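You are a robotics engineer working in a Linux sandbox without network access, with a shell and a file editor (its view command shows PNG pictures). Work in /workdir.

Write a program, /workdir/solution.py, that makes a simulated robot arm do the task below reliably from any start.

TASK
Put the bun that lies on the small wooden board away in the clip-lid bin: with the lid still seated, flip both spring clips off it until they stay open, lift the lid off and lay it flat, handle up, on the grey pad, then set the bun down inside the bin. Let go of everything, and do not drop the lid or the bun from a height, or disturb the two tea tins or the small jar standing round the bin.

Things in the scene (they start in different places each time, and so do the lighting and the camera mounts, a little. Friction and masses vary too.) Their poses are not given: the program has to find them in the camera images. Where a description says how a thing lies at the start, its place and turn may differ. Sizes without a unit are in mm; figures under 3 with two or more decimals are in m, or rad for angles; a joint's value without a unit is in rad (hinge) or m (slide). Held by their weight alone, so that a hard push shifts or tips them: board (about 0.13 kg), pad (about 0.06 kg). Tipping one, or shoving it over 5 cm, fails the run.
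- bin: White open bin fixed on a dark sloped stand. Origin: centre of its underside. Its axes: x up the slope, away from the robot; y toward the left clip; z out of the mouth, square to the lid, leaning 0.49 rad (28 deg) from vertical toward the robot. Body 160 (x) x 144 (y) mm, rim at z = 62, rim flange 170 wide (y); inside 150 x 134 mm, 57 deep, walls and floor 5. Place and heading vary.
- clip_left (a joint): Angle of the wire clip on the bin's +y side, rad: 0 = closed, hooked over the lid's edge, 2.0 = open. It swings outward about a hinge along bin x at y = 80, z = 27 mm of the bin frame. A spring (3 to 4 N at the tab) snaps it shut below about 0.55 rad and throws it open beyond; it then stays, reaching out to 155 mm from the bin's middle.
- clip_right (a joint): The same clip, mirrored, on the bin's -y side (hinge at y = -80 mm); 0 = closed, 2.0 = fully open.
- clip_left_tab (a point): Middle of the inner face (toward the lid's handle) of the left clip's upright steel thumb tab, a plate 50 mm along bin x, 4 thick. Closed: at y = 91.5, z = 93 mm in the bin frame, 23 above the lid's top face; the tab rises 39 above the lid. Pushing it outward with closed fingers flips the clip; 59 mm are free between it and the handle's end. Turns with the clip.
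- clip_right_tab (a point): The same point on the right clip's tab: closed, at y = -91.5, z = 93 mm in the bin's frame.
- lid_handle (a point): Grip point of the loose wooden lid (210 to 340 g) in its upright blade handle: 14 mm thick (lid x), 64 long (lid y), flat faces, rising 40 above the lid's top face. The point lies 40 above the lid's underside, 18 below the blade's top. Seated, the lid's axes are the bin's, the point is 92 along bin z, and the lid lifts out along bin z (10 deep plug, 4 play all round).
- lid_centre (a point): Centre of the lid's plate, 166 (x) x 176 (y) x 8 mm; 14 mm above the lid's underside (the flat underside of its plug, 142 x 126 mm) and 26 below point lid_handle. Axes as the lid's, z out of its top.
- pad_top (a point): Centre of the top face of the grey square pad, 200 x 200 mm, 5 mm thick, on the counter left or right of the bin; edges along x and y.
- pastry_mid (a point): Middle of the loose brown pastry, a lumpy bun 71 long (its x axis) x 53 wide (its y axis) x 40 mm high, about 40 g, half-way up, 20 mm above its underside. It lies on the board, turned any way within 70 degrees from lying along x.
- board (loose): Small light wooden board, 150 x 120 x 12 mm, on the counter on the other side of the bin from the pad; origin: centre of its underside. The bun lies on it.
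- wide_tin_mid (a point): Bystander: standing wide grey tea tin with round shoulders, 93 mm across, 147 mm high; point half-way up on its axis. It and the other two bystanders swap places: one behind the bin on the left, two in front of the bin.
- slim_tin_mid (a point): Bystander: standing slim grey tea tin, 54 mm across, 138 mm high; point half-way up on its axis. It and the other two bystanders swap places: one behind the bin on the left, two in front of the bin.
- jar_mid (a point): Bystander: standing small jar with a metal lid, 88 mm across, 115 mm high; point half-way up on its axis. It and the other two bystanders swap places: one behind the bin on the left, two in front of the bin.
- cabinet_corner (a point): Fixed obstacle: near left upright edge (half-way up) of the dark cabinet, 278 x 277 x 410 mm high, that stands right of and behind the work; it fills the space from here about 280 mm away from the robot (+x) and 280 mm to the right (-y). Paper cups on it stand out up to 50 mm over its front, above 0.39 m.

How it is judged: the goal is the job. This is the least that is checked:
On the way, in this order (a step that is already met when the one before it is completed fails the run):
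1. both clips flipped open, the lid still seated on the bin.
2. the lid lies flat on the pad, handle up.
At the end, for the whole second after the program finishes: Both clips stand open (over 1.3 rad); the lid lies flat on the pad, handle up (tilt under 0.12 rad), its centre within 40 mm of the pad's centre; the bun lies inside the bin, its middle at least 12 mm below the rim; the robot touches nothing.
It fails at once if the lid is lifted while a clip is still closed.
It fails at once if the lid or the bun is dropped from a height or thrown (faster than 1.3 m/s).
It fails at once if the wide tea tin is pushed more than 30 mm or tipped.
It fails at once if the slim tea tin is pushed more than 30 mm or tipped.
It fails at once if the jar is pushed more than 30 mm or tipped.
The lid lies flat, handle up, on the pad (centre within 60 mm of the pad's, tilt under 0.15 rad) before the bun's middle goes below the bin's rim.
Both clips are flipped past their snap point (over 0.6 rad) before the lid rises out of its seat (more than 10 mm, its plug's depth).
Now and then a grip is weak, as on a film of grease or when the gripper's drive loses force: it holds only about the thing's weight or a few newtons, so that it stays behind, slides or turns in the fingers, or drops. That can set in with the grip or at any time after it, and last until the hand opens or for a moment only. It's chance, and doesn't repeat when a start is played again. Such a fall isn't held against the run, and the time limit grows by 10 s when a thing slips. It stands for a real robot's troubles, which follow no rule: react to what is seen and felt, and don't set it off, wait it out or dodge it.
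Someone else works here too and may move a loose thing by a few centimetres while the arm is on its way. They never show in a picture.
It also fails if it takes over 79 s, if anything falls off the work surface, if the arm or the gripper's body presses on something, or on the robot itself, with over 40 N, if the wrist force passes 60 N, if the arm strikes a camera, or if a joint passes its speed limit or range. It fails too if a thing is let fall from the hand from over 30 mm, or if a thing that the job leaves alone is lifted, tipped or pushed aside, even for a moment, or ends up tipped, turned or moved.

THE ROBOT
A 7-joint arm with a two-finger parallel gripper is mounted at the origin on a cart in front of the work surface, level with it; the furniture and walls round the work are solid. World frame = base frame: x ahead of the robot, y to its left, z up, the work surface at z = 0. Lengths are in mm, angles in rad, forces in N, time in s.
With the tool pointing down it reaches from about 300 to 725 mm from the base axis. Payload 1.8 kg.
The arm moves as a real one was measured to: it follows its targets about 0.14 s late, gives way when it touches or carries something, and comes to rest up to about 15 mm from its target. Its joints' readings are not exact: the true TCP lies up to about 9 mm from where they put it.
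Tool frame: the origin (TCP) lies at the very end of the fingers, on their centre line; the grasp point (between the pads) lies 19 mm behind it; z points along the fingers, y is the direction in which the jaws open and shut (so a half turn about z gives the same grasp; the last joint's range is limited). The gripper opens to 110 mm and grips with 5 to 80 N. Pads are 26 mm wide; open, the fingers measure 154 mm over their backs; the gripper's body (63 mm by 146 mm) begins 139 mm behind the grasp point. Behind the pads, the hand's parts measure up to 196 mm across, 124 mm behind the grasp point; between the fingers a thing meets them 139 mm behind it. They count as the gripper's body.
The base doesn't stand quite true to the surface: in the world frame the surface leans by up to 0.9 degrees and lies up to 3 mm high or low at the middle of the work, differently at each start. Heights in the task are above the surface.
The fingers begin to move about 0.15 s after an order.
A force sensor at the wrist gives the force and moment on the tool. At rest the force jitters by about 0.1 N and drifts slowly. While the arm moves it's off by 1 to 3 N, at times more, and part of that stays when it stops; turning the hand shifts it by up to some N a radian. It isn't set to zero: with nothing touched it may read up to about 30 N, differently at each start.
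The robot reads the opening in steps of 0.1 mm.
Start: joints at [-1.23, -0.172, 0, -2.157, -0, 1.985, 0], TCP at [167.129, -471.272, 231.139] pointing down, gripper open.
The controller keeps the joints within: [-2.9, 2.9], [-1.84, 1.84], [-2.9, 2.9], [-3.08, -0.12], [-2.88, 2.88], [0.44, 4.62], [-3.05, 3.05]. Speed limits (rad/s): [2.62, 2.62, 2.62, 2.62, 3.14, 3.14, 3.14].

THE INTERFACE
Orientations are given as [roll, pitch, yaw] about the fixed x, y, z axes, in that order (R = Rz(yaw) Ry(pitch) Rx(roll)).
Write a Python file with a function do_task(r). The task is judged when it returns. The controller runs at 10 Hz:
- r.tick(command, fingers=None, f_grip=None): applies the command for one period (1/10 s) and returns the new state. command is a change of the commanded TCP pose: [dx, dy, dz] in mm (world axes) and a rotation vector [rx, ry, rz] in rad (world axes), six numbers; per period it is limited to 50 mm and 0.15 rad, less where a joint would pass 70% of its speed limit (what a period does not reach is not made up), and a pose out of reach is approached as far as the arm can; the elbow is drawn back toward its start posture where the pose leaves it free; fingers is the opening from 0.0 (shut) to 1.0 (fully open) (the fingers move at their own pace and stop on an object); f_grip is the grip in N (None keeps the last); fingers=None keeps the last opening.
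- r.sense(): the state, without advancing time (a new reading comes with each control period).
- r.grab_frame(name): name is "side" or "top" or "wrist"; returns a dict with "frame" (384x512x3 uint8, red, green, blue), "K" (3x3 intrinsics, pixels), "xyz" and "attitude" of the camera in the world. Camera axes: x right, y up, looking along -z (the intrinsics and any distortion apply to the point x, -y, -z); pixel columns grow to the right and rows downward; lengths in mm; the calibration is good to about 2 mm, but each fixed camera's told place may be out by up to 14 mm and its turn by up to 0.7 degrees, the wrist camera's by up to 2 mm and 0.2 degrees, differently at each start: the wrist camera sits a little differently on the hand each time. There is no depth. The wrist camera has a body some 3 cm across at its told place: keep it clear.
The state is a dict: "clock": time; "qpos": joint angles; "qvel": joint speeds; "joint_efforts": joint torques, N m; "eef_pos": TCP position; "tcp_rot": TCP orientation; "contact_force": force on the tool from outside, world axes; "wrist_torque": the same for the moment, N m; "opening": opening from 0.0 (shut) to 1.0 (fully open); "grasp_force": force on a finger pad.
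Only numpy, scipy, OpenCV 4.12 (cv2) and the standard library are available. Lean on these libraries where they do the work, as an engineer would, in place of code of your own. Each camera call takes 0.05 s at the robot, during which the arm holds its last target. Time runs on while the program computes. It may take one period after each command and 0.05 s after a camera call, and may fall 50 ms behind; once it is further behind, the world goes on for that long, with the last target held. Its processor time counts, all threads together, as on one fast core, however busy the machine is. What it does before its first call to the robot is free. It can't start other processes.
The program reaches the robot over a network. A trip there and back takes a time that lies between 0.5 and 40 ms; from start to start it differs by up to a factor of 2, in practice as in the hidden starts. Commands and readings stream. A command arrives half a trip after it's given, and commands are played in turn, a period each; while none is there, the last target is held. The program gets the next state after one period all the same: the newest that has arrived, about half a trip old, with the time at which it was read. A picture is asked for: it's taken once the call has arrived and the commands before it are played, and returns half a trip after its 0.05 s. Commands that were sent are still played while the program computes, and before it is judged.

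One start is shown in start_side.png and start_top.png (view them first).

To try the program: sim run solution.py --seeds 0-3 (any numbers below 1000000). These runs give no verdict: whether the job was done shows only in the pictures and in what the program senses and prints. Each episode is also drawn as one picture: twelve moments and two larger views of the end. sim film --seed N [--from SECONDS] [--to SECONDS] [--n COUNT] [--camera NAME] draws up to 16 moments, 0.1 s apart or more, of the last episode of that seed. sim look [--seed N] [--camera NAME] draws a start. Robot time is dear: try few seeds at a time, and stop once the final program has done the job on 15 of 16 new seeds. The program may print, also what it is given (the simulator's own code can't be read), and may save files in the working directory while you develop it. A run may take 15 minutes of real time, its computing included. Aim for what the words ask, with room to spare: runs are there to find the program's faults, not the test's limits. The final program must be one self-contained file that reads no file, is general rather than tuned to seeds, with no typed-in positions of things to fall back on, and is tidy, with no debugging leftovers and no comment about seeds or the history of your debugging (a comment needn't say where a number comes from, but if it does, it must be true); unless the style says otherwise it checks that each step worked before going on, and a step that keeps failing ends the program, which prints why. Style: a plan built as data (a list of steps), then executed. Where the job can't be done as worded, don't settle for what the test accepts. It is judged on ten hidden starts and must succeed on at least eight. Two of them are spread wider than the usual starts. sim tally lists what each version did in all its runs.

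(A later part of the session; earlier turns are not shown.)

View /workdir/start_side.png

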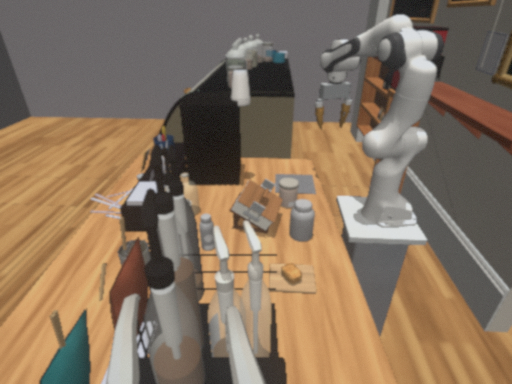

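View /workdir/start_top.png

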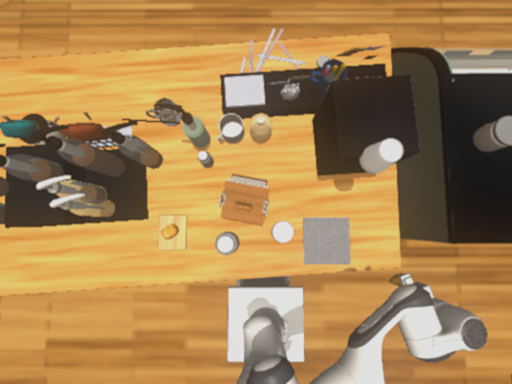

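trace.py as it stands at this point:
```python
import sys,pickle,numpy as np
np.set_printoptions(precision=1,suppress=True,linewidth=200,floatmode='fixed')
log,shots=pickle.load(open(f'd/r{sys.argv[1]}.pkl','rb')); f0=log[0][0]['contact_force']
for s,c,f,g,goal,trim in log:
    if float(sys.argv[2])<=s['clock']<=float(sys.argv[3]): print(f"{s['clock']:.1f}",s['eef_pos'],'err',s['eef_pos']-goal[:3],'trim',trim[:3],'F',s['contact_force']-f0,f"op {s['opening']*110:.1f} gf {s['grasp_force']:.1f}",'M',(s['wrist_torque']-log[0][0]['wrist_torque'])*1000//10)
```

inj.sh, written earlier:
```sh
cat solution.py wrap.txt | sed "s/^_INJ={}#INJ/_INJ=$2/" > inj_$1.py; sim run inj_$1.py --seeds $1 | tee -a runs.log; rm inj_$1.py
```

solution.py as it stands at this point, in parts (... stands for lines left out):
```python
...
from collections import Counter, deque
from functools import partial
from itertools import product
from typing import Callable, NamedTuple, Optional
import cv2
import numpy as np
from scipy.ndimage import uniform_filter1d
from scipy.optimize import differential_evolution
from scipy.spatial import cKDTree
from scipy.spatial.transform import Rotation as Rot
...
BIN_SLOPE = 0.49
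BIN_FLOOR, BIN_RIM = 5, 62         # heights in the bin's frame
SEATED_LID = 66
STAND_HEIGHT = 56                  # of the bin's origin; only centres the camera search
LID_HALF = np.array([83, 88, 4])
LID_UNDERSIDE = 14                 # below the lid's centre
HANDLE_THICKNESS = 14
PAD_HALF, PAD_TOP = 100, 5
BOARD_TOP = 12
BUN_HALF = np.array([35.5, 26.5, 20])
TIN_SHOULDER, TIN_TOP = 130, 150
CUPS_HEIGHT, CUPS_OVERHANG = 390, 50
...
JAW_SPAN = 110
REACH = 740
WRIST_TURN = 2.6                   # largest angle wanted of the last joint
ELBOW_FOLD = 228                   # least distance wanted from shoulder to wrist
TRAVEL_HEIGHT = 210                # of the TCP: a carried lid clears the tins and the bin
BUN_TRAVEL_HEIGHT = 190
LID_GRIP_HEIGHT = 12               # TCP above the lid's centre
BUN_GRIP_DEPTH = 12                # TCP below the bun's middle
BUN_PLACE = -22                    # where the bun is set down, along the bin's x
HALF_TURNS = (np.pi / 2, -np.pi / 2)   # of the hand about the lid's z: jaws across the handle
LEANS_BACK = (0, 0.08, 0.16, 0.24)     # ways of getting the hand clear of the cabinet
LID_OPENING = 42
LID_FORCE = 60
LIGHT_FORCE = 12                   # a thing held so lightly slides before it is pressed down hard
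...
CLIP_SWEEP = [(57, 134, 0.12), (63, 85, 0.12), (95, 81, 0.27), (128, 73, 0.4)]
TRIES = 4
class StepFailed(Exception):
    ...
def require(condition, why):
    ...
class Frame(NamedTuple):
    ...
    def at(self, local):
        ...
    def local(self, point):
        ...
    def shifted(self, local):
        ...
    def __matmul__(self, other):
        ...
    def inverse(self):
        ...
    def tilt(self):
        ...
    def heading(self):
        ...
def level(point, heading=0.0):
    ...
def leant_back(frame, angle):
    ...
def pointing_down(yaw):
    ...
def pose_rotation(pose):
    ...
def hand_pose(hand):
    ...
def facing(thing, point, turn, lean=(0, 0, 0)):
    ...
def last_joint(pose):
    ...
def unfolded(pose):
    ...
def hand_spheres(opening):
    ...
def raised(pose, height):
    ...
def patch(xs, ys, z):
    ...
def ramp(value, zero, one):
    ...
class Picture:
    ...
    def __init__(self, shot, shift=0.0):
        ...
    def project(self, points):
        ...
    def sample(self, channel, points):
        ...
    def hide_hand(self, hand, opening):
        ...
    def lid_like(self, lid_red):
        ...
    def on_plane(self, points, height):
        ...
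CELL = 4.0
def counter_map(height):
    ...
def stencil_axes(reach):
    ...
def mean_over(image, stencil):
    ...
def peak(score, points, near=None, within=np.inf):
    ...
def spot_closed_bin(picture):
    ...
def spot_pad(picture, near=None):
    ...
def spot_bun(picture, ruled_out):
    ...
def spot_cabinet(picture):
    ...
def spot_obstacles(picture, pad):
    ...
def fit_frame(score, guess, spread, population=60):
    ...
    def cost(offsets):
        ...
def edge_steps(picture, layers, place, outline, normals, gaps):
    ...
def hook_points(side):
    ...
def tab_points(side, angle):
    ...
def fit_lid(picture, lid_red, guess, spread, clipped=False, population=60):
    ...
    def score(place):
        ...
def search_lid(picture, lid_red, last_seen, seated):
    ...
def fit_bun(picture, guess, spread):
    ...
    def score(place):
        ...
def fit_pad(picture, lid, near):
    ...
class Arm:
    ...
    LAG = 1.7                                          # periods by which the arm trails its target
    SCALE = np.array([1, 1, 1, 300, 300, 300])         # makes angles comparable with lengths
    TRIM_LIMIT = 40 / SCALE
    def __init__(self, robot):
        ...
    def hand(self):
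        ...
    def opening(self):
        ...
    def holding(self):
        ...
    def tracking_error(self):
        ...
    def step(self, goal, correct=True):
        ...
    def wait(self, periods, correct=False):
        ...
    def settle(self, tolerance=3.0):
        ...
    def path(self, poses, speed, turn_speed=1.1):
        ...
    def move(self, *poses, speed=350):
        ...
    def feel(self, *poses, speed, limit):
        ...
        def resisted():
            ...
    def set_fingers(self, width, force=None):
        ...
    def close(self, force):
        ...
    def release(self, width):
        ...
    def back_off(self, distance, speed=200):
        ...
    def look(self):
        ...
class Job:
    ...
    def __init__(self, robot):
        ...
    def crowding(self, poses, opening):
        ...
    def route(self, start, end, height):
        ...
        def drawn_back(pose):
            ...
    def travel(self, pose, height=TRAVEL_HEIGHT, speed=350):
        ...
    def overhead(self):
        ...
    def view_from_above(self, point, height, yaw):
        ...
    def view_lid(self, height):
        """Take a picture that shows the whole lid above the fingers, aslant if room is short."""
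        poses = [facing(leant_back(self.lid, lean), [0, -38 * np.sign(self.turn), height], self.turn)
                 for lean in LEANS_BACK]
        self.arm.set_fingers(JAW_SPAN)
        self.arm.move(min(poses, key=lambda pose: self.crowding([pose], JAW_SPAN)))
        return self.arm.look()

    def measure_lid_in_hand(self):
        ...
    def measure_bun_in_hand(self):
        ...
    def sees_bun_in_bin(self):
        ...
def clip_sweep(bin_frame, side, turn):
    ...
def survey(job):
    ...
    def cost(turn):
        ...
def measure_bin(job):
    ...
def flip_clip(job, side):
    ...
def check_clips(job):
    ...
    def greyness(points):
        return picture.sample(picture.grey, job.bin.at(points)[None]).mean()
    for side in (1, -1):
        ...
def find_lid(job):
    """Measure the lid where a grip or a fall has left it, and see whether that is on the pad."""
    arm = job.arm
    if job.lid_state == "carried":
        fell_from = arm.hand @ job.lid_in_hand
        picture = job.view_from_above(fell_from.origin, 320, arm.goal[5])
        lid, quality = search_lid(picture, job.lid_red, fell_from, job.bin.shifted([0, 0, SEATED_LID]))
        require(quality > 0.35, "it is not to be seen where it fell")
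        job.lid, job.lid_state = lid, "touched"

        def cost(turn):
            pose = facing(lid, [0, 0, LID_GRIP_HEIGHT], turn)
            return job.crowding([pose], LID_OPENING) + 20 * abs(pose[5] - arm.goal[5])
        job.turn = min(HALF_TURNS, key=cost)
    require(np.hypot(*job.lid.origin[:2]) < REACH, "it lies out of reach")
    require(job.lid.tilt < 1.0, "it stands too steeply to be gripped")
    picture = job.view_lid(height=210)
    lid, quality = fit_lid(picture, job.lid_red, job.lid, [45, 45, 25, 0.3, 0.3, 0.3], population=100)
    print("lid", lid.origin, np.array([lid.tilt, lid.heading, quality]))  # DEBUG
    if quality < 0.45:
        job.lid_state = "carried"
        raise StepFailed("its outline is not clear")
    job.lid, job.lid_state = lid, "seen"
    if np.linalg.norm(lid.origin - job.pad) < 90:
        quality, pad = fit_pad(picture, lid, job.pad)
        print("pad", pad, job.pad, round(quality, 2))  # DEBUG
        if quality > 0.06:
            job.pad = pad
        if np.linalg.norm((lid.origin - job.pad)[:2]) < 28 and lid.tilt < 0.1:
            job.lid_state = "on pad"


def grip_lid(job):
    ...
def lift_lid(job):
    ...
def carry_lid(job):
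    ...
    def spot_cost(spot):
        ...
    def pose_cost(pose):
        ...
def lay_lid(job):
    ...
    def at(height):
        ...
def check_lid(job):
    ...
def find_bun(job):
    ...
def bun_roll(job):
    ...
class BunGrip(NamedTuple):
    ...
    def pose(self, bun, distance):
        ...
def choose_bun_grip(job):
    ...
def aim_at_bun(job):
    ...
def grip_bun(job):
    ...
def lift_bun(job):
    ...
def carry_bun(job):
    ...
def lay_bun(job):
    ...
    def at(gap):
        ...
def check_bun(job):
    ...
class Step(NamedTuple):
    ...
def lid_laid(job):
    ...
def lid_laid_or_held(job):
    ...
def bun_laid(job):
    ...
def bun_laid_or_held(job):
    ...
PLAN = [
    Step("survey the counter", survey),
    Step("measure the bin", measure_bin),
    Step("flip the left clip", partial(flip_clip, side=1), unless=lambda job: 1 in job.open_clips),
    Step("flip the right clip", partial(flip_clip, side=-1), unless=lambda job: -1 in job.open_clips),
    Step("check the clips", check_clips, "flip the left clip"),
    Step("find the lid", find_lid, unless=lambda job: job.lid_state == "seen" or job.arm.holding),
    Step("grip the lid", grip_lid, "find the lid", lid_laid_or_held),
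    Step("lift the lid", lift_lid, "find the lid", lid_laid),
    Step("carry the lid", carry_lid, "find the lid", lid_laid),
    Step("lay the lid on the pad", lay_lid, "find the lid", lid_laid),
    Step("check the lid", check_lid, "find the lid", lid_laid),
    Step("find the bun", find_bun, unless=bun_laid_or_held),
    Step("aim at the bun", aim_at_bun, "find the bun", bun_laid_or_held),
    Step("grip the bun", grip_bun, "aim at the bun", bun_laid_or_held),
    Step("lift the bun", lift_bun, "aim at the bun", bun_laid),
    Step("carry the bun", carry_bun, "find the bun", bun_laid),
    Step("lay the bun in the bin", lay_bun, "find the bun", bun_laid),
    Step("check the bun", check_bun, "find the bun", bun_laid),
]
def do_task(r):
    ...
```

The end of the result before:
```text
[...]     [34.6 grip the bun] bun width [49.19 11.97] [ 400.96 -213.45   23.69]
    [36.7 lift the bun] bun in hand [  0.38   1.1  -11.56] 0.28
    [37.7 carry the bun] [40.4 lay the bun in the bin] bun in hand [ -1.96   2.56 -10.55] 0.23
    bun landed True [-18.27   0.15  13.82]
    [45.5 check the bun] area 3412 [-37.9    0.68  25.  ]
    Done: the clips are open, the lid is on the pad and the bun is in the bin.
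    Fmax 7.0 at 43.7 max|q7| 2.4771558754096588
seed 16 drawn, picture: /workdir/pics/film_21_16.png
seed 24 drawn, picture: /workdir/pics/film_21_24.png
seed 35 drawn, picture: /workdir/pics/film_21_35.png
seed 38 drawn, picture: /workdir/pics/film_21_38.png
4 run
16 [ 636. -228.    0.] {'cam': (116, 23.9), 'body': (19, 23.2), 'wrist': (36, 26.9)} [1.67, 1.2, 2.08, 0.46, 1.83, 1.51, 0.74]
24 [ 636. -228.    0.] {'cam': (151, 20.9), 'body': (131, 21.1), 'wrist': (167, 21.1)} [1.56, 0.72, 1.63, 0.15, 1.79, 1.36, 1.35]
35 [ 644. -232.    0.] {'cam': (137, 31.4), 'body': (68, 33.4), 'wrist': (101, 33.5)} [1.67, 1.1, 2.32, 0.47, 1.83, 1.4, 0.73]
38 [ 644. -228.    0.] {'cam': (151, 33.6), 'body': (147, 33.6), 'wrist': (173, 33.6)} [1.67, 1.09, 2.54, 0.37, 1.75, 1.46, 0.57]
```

```bash
cd /workdir; cat > edit5.py <<'E'
s=open('solution.py').read()
def sub(a,b):
    global s
    assert a in s,a
    s=s.replace(a,b)
sub("[0, -38 * np.sign","[0, -28 * np.sign")
sub("""        return picture.sample(picture.grey, job.bin.at(points)[None]).mean()
""","""        points = job.bin.at(points)[None]
        shown = picture.sample(picture.visible, points)
        return (shown * picture.sample(picture.grey, points)).sum() / max(shown.sum(), 1)
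""")
sub("lid.tilt < 0.1:","lid.tilt < 0.11:")
open('solution.py','w').write(s)
E
python3 edit5.py; (sh inj.sh 7 "{'carry_lid':[18],'carry_bun':[10]}" >o1 & sh inj.sh 37 "{'carry_lid':[8],'carry_bun':[19]}" >o2 & sh inj.sh 11 "{'lay_lid':[6],'carry_bun':[4]}" >o3 & sh inj.sh 20 "{'carry_lid':[14],'lay_bun':[5]}" > o4; wait); cat o1 o2 o3 o4 | grep -v "clip\|in hand\|over pad"
```

```text
seed 7: stopped at 79.00 s: out of time (79.0 s, 1.67 s of it while the program computed)
  peaks (forces smoothed over 0.04 s; joint_speed as a share of its limit): {'wrist_N': 11.06, 'joint_speed': 0.56}
  printed:
    REC 6573655650
    [0.0 survey the counter] survey [588.   124.   114.23] -0.21 [ 424. -260.    5.] [ 644. -228.    0.] 1.57 [0, 20898]
    [0.0 measure the bin] bin [586.8  130.06 118.13] [ 0.01 -0.49 -0.22] [1.13 0.12 0.  ]
    lid [586.5  130.56 117.66] 1.06
    [15.6 grip the lid] lid width [11.78 11.13 59.98]
    [20.2 carry the lid] pad [ 424. -252.    5.] 0.97
    INJECT carry_lid [ 484.86 -101.35  211.57]
    22.7 s: could not carry the lid: it slipped out of the fingers
    [22.7 find the lid] search [(array([ 456.12, -219.77,   18.36]), np.float64(0.01), np.float64(1.048)), (array([ 456.08, -219.81,   20.11]), np.float64(0.03), np.float64(1.04)), (array([ 443.07, -205.57,   80.8 ]), np.float64(0.67), np.float64(0.751))]
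    lid [ 455.7  -219.72   18.18] [0.04 0.   1.06]
    pad [ 426.   -260.      4.18] [ 424. -252.    5.] 0.3
    [25.0 grip the lid] lid width [11.89 12.59 59.99]
    landed [ 425.88 -261.69   18.98] [ 426.   -260.     18.18]
    [35.2 check the lid] lid [ 425.57 -262.33   16.21] [ 0.02 -0.    1.06]
    pad [ 426.   -260.      2.21] [ 426.   -260.      4.18] 0.14
    [36.4 find the bun] bun top 0.51 [424. 440.  32.]
    bun [434.24 438.77  42.14] [0.02 0.53]
    [39.4 aim at the bun] grip [ 0.    0.    0.    0.   84.    0.59]
    bun [434.76 438.48  45.41] [-0.01  0.52]
    [41.5 grip the bun] bun width [49.08 12.  ] [434.49 438.63  33.73]
    [44.4 carry the bun] INJECT carry_bun [459.16 395.6  194.13]
    46.1 s: could not carry the bun: it slipped out of the fingers
    [46.1 find the bun] bun top 0.36 [584. 272.  32.]
    bun [584.12 283.06  46.22] [0.54 0.21]
    [50.2 aim at the bun] grip [   4.71    0.3    -0.      0.     92.   1026.46]
    bun [586.73 271.73  40.64] [0.31 0.25]
    grip [  4.71   0.     0.     0.    92.   156.91]
    bun [583.07 277.25  47.48] [0.47 0.22]
    [55.7 grip the bun] bun width [66.05 11.83] [583.74 276.98  36.43]
    61.1 s: could not lift the bun: the grip is weak
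    [61.1 aim at the bun] grip [  4.71   0.     0.2    0.    92.   588.82]
    bun [586.94 276.92  30.27] [-0.1   0.23]
    [62.2 grip the bun] bun width [0.   1.19] [585.77 282.71  42.82]
    65.0 s: could not grip the bun: the fingers missed it
    [65.0 aim at the bun] grip [   0.      0.     -0.6     0.     70.   2143.44]
    bun [582.24 279.02  35.62] [-0.    0.21]
    [68.8 grip the bun] bun width [48.5  16.02] [592.2  280.59  31.63]
    74.3 s: could not lift the bun: the grip is weak
    [74.3 aim at the bun] grip [   0.      0.     -0.6     0.     70.   1780.41]
    bun [579.28 283.32  39.82] [0.13 0.19]
    [75.2 grip the bun] bun width [47.34 17.41] [588.31 284.15  35.1 ]
    Fmax 12.0 at 76.9 max|q7| 2.1486335689650065
seed 7 drawn, picture: /workdir/pics/film_23_7.png
1 run
seed 37: stopped at 58.48 s: the arm or the gripper's body pressed on something with over 40 N (gripper body/arm wrist3 on display_case_1_c0) (58.48 s, 1.36 s of it while the program computed)
  peaks (forces smoothed over 0.04 s; joint_speed as a share of its limit): {'wrist_N': 41.32, 'joint_speed': 0.51}
  printed:
    REC 6573388841
    [0.0 survey the counter] survey [612.    80.   114.23] 0.14 [432. 384.   5.] [ 648. -228.    0.] 1.57 [-50, 0]
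    [0.0 measure the bin] bin [606.41  78.34 112.54] [-0.01 -0.49  0.17] [ 1.03  0.04 -0.  ]
    lid [606.45  79.06 112.56] 1.0
    [16.1 grip the lid] lid width [11.89 11.17 59.92]
    [20.5 carry the lid] pad [428. 380.   5.] 0.98
    INJECT carry_lid [573.85  83.22 211.95]
    22.0 s: could not carry the lid: it slipped out of the fingers
    [22.0 find the lid] search [(array([436.88, 213.74,  13.77]), np.float64(0.08), np.float64(0.926)), (array([436.03, 213.97,  20.09]), np.float64(0.07), np.float64(0.894)), (array([433.43, 216.94,  71.68]), np.float64(0.43), np.float64(0.671))]
    lid [434.36 212.87  14.79] [0.02 0.89 0.94]
    [25.1 grip the lid] lid width [11.78 12.   60.  ]
    landed [430.98 381.59  13.19] [428. 380.  19.]
    [36.4 check the lid] lid [431.52 383.23  12.04] [0.02 1.59 0.96]
    pad [428.   386.    -1.96] [428. 380.   5.] 0.15
    [37.6 find the bun] bun top 0.54 [ 464. -276.   32.]
    bun [ 463.01 -279.79   37.01] [0.47 0.56]
    [41.4 aim at the bun] grip [ 0.    0.    0.    0.   84.   14.17]
    bun [ 462.45 -278.11   40.07] [0.48 0.56]
    [43.9 grip the bun] bun width [49.54  3.02] [ 463.32 -277.88   27.82]
    [47.2 carry the bun] INJECT carry_bun [549.33  22.12 187.29]
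    50.0 s: could not lay the bun in the bin: it slipped out of the fingers
    [50.0 find the bun] bun top 0.19 [ 332. -592.   32.]
    bun [ 338.57 -617.52   27.52] [1.53 0.21]
    [55.1 aim at the bun] grip [  4.71   0.     0.     0.    92.   151.27]
    grip [  2.79  -0.1   -0.28   0.    78.   324.35]
    Fmax 41.0 at 58.5 max|q7| 2.543690466911773
seed 37 drawn, picture: /workdir/pics/film_24_37.png
1 run
seed 11: ran (58.13 s, 1.23 s of it while the program computed)
  peaks (forces smoothed over 0.04 s; joint_speed as a share of its limit): {'wrist_N': 6.96, 'joint_speed': 0.61}
  printed:
    REC 6573468553
    [0.0 survey the counter] survey [612.   -28.   114.23] -0.21 [456. 328.   5.] [ 620. -232.    0.] 1.57 [-50, 969]
    [0.0 measure the bin] bin [630.55 -24.01 113.99] [ 0.01 -0.48 -0.23] [1.04 0.11 0.02]
    lid [630.05 -23.41 113.52] 0.9
    [15.9 grip the lid] lid width [12.01 11.37 59.77]
    [20.3 carry the lid] pad [472. 332.   5.] 0.97
    INJECT lay_lid [472.7  332.89 203.63]
    24.3 s: could not lay the lid on the pad: it slipped out of the fingers
    [24.3 find the lid] search [(array([485.58, 332.48,  12.31]), np.float64(0.03), np.float64(1.088)), (array([486.15, 331.45,  20.01]), np.float64(0.12), np.float64(1.016)), (array([474.52, 348.08,  76.46]), np.float64(0.65), np.float64(0.753))]
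    lid [485.09 332.22  14.58] [ 0.02 -0.09  1.09]
    pad [480.   338.     0.58] [472. 332.   5.] 0.15
    [27.1 find the bun] bun top 0.52 [ 496. -332.   32.]
    bun [ 504.28 -345.74   34.48] [-0.8   0.57]
    [29.9 aim at the bun] grip [ 0.    0.   -0.3   0.   84.   64.14]
    bun [ 502.88 -343.79   37.71] [-0.8  0.6]
    [32.7 grip the bun] bun width [48.85  6.34] [ 506.13 -347.39   25.51]
    [35.7 carry the bun] INJECT carry_bun [ 503.69 -344.18   60.09]
    36.9 s: could not carry the bun: it slipped out of the fingers
    [36.9 find the bun] bun top 0.45 [ 492. -292.   32.]
    bun [ 499.73 -302.34   36.25] [-1.25  0.46]
    [41.4 aim at the bun] grip [ 0.    0.    0.    0.   84.   46.07]
    bun [ 498.07 -300.88   37.  ] [-1.31  0.46]
    [44.6 grip the bun] bun width [49.77  1.72] [ 499.19 -300.16   24.97]
    bun landed True [-20.12   0.54  16.78]
    [55.3 check the bun] area 3412 [-38.91   0.84  25.  ]
    Fmax 6.0 at 19.4 max|q7| 2.283138000564926
seed 11 drawn, picture: /workdir/pics/film_25_11.png
1 run
seed 20: stopped at 41.92 s: the arm or the gripper's body pressed on something with over 40 N (gripper body/arm wrist3 on display_case_1_c0) (41.92 s, 0.9 s of it while the program computed)
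  peaks (forces smoothed over 0.04 s; joint_speed as a share of its limit): {'wrist_N': 41.2, 'joint_speed': 0.55}; upsets: ['pad was moved 26 mm at 7.5 s']
  printed:
    REC 6573512186
    [0.0 survey the counter] survey [608.    52.   114.23] 0.0 [480. 384.   5.] [ 640. -244.    0.] 1.57 [-50, 3]
    [0.0 measure the bin] bin [611.35  65.72 117.57] [-0.01 -0.49  0.02] [1.07 0.15 0.  ]
    lid [611.56  66.12 116.69] 1.02
    [15.6 grip the lid] lid width [11.89 11.2  59.98]
    [19.9 carry the lid] pad [464. 412.   5.] 0.89
    INJECT carry_lid [544.66 204.14 204.9 ]
    22.1 s: could not carry the lid: it slipped out of the fingers
    [22.1 find the lid] search [(array([510.15, 249.99,  17.39]), np.float64(0.07), np.float64(0.953)), (array([509.99, 250.37,  20.16]), np.float64(0.09), np.float64(0.948)), (array([496.57, 255.32,  83.08]), np.float64(0.65), np.float64(0.701))]
    lid [511.   249.61  18.29] [ 0.06 -0.19  1.03]
    [24.5 grip the lid] lid width [11.78 13.03 59.99]
    landed [465.26 411.53  19.2 ] [464. 412.  19.]
    [35.5 check the lid] lid [465.51 411.26  17.84] [0.03 0.   1.09]
    pad [470.   420.     3.84] [464. 412.   5.] 0.17
    [36.7 find the bun] bun top 0.0 [ 220. -620.   32.]
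    36.7 s: could not find the bun: it is not in the overhead picture
    [36.7 find the bun] bun top 0.12 [ 312. -608.   32.]
    bun [ 329.3  -619.91   21.27] [-1.54  0.17]
    [40.5 aim at the bun] grip [ 0.   0.   0.   0.  70.  70.6]
    Fmax 40.0 at 41.9 max|q7| 2.4148866648522893
seed 20 drawn, picture: /workdir/pics/film_22_20.png
1 run
```

```bash
cd /workdir; cat > t6.py <<'E'
from solution import *
import pickle
rows=[]
for n,t in (('6573512186',36.8),('6573388841',52.5),('6573655650',48),('5736494927',64)):
    log,shots=pickle.load(open(f'd/r{n}.pkl','rb'))
    c,f,s=min([x for x in shots if x[0]=='top'],key=lambda x:abs(x[2]['clock']-t)); p=Picture(f); p0=Picture(shots[0][1])
    y=lambda p:cv2.cvtColor(np.clip((p.yellow/p.counter_yellow-.5)*255,0,255).astype(np.uint8),cv2.COLOR_GRAY2BGR)
    d=cv2.cvtColor(np.clip((p.yellow-p0.yellow)/p.counter_yellow*300+128,0,255).astype(np.uint8),cv2.COLOR_GRAY2BGR)
    rows.append(cv2.resize(np.hstack([x[110:290,120:440] for x in (f['frame'][...,::-1],y(p),d)]),None,fx=2,fy=2)); print(p.counter_yellow,p0.counter_yellow)
cv2.imwrite('m.png',np.vstack(rows))
log,shots=pickle.load(open('d/r6573655650.pkl','rb'))
ims=[f['frame'][...,::-1] for c,f,s in shots if c=='wrist' and s['clock']>47]
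while len(ims)<12: ims.append(ims[0]*0)
cv2.imwrite('m2.png',np.vstack([np.hstack(ims[i:i+4]) for i in (0,4,8)]))
E
python3 t6.py; grep -A40 "REC 6573655650" runs.log | grep "bun in hand"; python3 trace.py 6573468553 34 35.5 | cut -c1-110
```

View /workdir/m.png

View /workdir/m2.png

```text
0.6505751609802246 0.6339926719665527
0.6844954490661621 0.6785340309143066
0.6658284664154053 0.6603400707244873
0.6610796451568604 0.6578512191772461
    [43.4 lift the bun] bun in hand [ 0.56  0.53 -8.47] 0.29
    [57.7 lift the bun] bun in hand [ 4.06 -4.02 -3.86] 0.16
34.0 [ 503.9 -345.4   30.0] err [-1.3  0.7  2.7] trim [ 4.9 -7.8  0.8] F [-0.6 -0.7  0.1] op 84.0 gf 0.0 M [50
34.1 [ 505.3 -346.6   27.6] err [-0.0 -0.3  1.3] trim [ 5.1 -7.9  0.6] F [ 0.4 -0.7 -0.3] op 84.0 gf 0.0 M [50
34.2 [ 506.0 -347.2   26.1] err [ 0.6 -0.8 -0.2] trim [ 5.1 -7.8  0.4] F [-0.1 -0.2  0.1] op 84.0 gf 0.0 M [50
34.3 [ 506.0 -347.3   25.4] err [ 0.7 -1.0 -0.8] trim [ 5.1 -7.8  0.4] F [-0.0  0.3  0.4] op 84.0 gf 0.0 M [50
34.4 [ 506.0 -347.4   25.5] err [ 0.7 -1.0 -0.8] trim [ 5.1 -7.8  0.4] F [-0.1  0.4  0.3] op 83.5 gf 0.0 M [50
34.5 [ 506.1 -347.4   25.5] err [ 0.7 -1.0 -0.8] trim [ 5.1 -7.8  0.4] F [-0.2  0.1  0.3] op 55.1 gf 0.0 M [50
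34.6 [ 506.1 -347.4   25.5] err [ 0.8 -1.1 -0.7] trim [ 5.1 -7.8  0.4] F [-0.1  0.3  0.3] op 49.0 gf 12.0 M [5
34.7 [ 506.1 -347.4   25.5] err [ 0.8 -1.1 -0.7] trim [ 5.1 -7.8  0.4] F [-0.0  0.1  0.1] op 48.8 gf 6.3 M [48
34.8 [ 506.1 -347.4   25.5] err [ 0.8 -1.1 -0.7] trim [ 4.9 -7.5  0.6] F [-0.1  0.0  0.3] op 49.8 gf 1.7 M [48
34.9 [ 506.1 -347.4   25.5] err [ 1.1 -1.4 -2.2] trim [ 4.7 -7.2  0.8] F [-0.1  0.1  0.2] op 49.8 gf 1.6 M [49
35.0 [ 506.3 -347.5   25.6] err [ 1.9 -2.2 -5.2] trim [ 4.4 -6.9  1.0] F [-0.0  0.1 -0.1] op 49.8 gf 1.6 M [51
35.1 [ 506.9 -347.7   26.2] err [ 3.4 -3.3 -8.9] trim [ 4.1 -6.5  1.5] F [0.1 0.6 0.0] op 49.8 gf 1.6 M [50.0 
35.2 [ 507.9 -347.8   27.9] err [  5.4  -4.4 -11.3] trim [ 3.6 -6.0  2.1] F [-0.1  1.2 -0.3] op 49.8 gf 1.6 M 
35.3 [ 509.0 -347.9   31.4] err [  7.3  -5.4 -12.0] trim [ 2.7 -5.4  2.8] F [ 0.2 -0.4 -0.9] op 48.3 gf 12.0 M
35.4 [ 509.0 -347.5   35.9] err [  7.9  -5.6 -10.2] trim [ 1.2 -4.4  3.6] F [-0.6 -0.0 -1.2] op 48.3 gf 12.0 M
```

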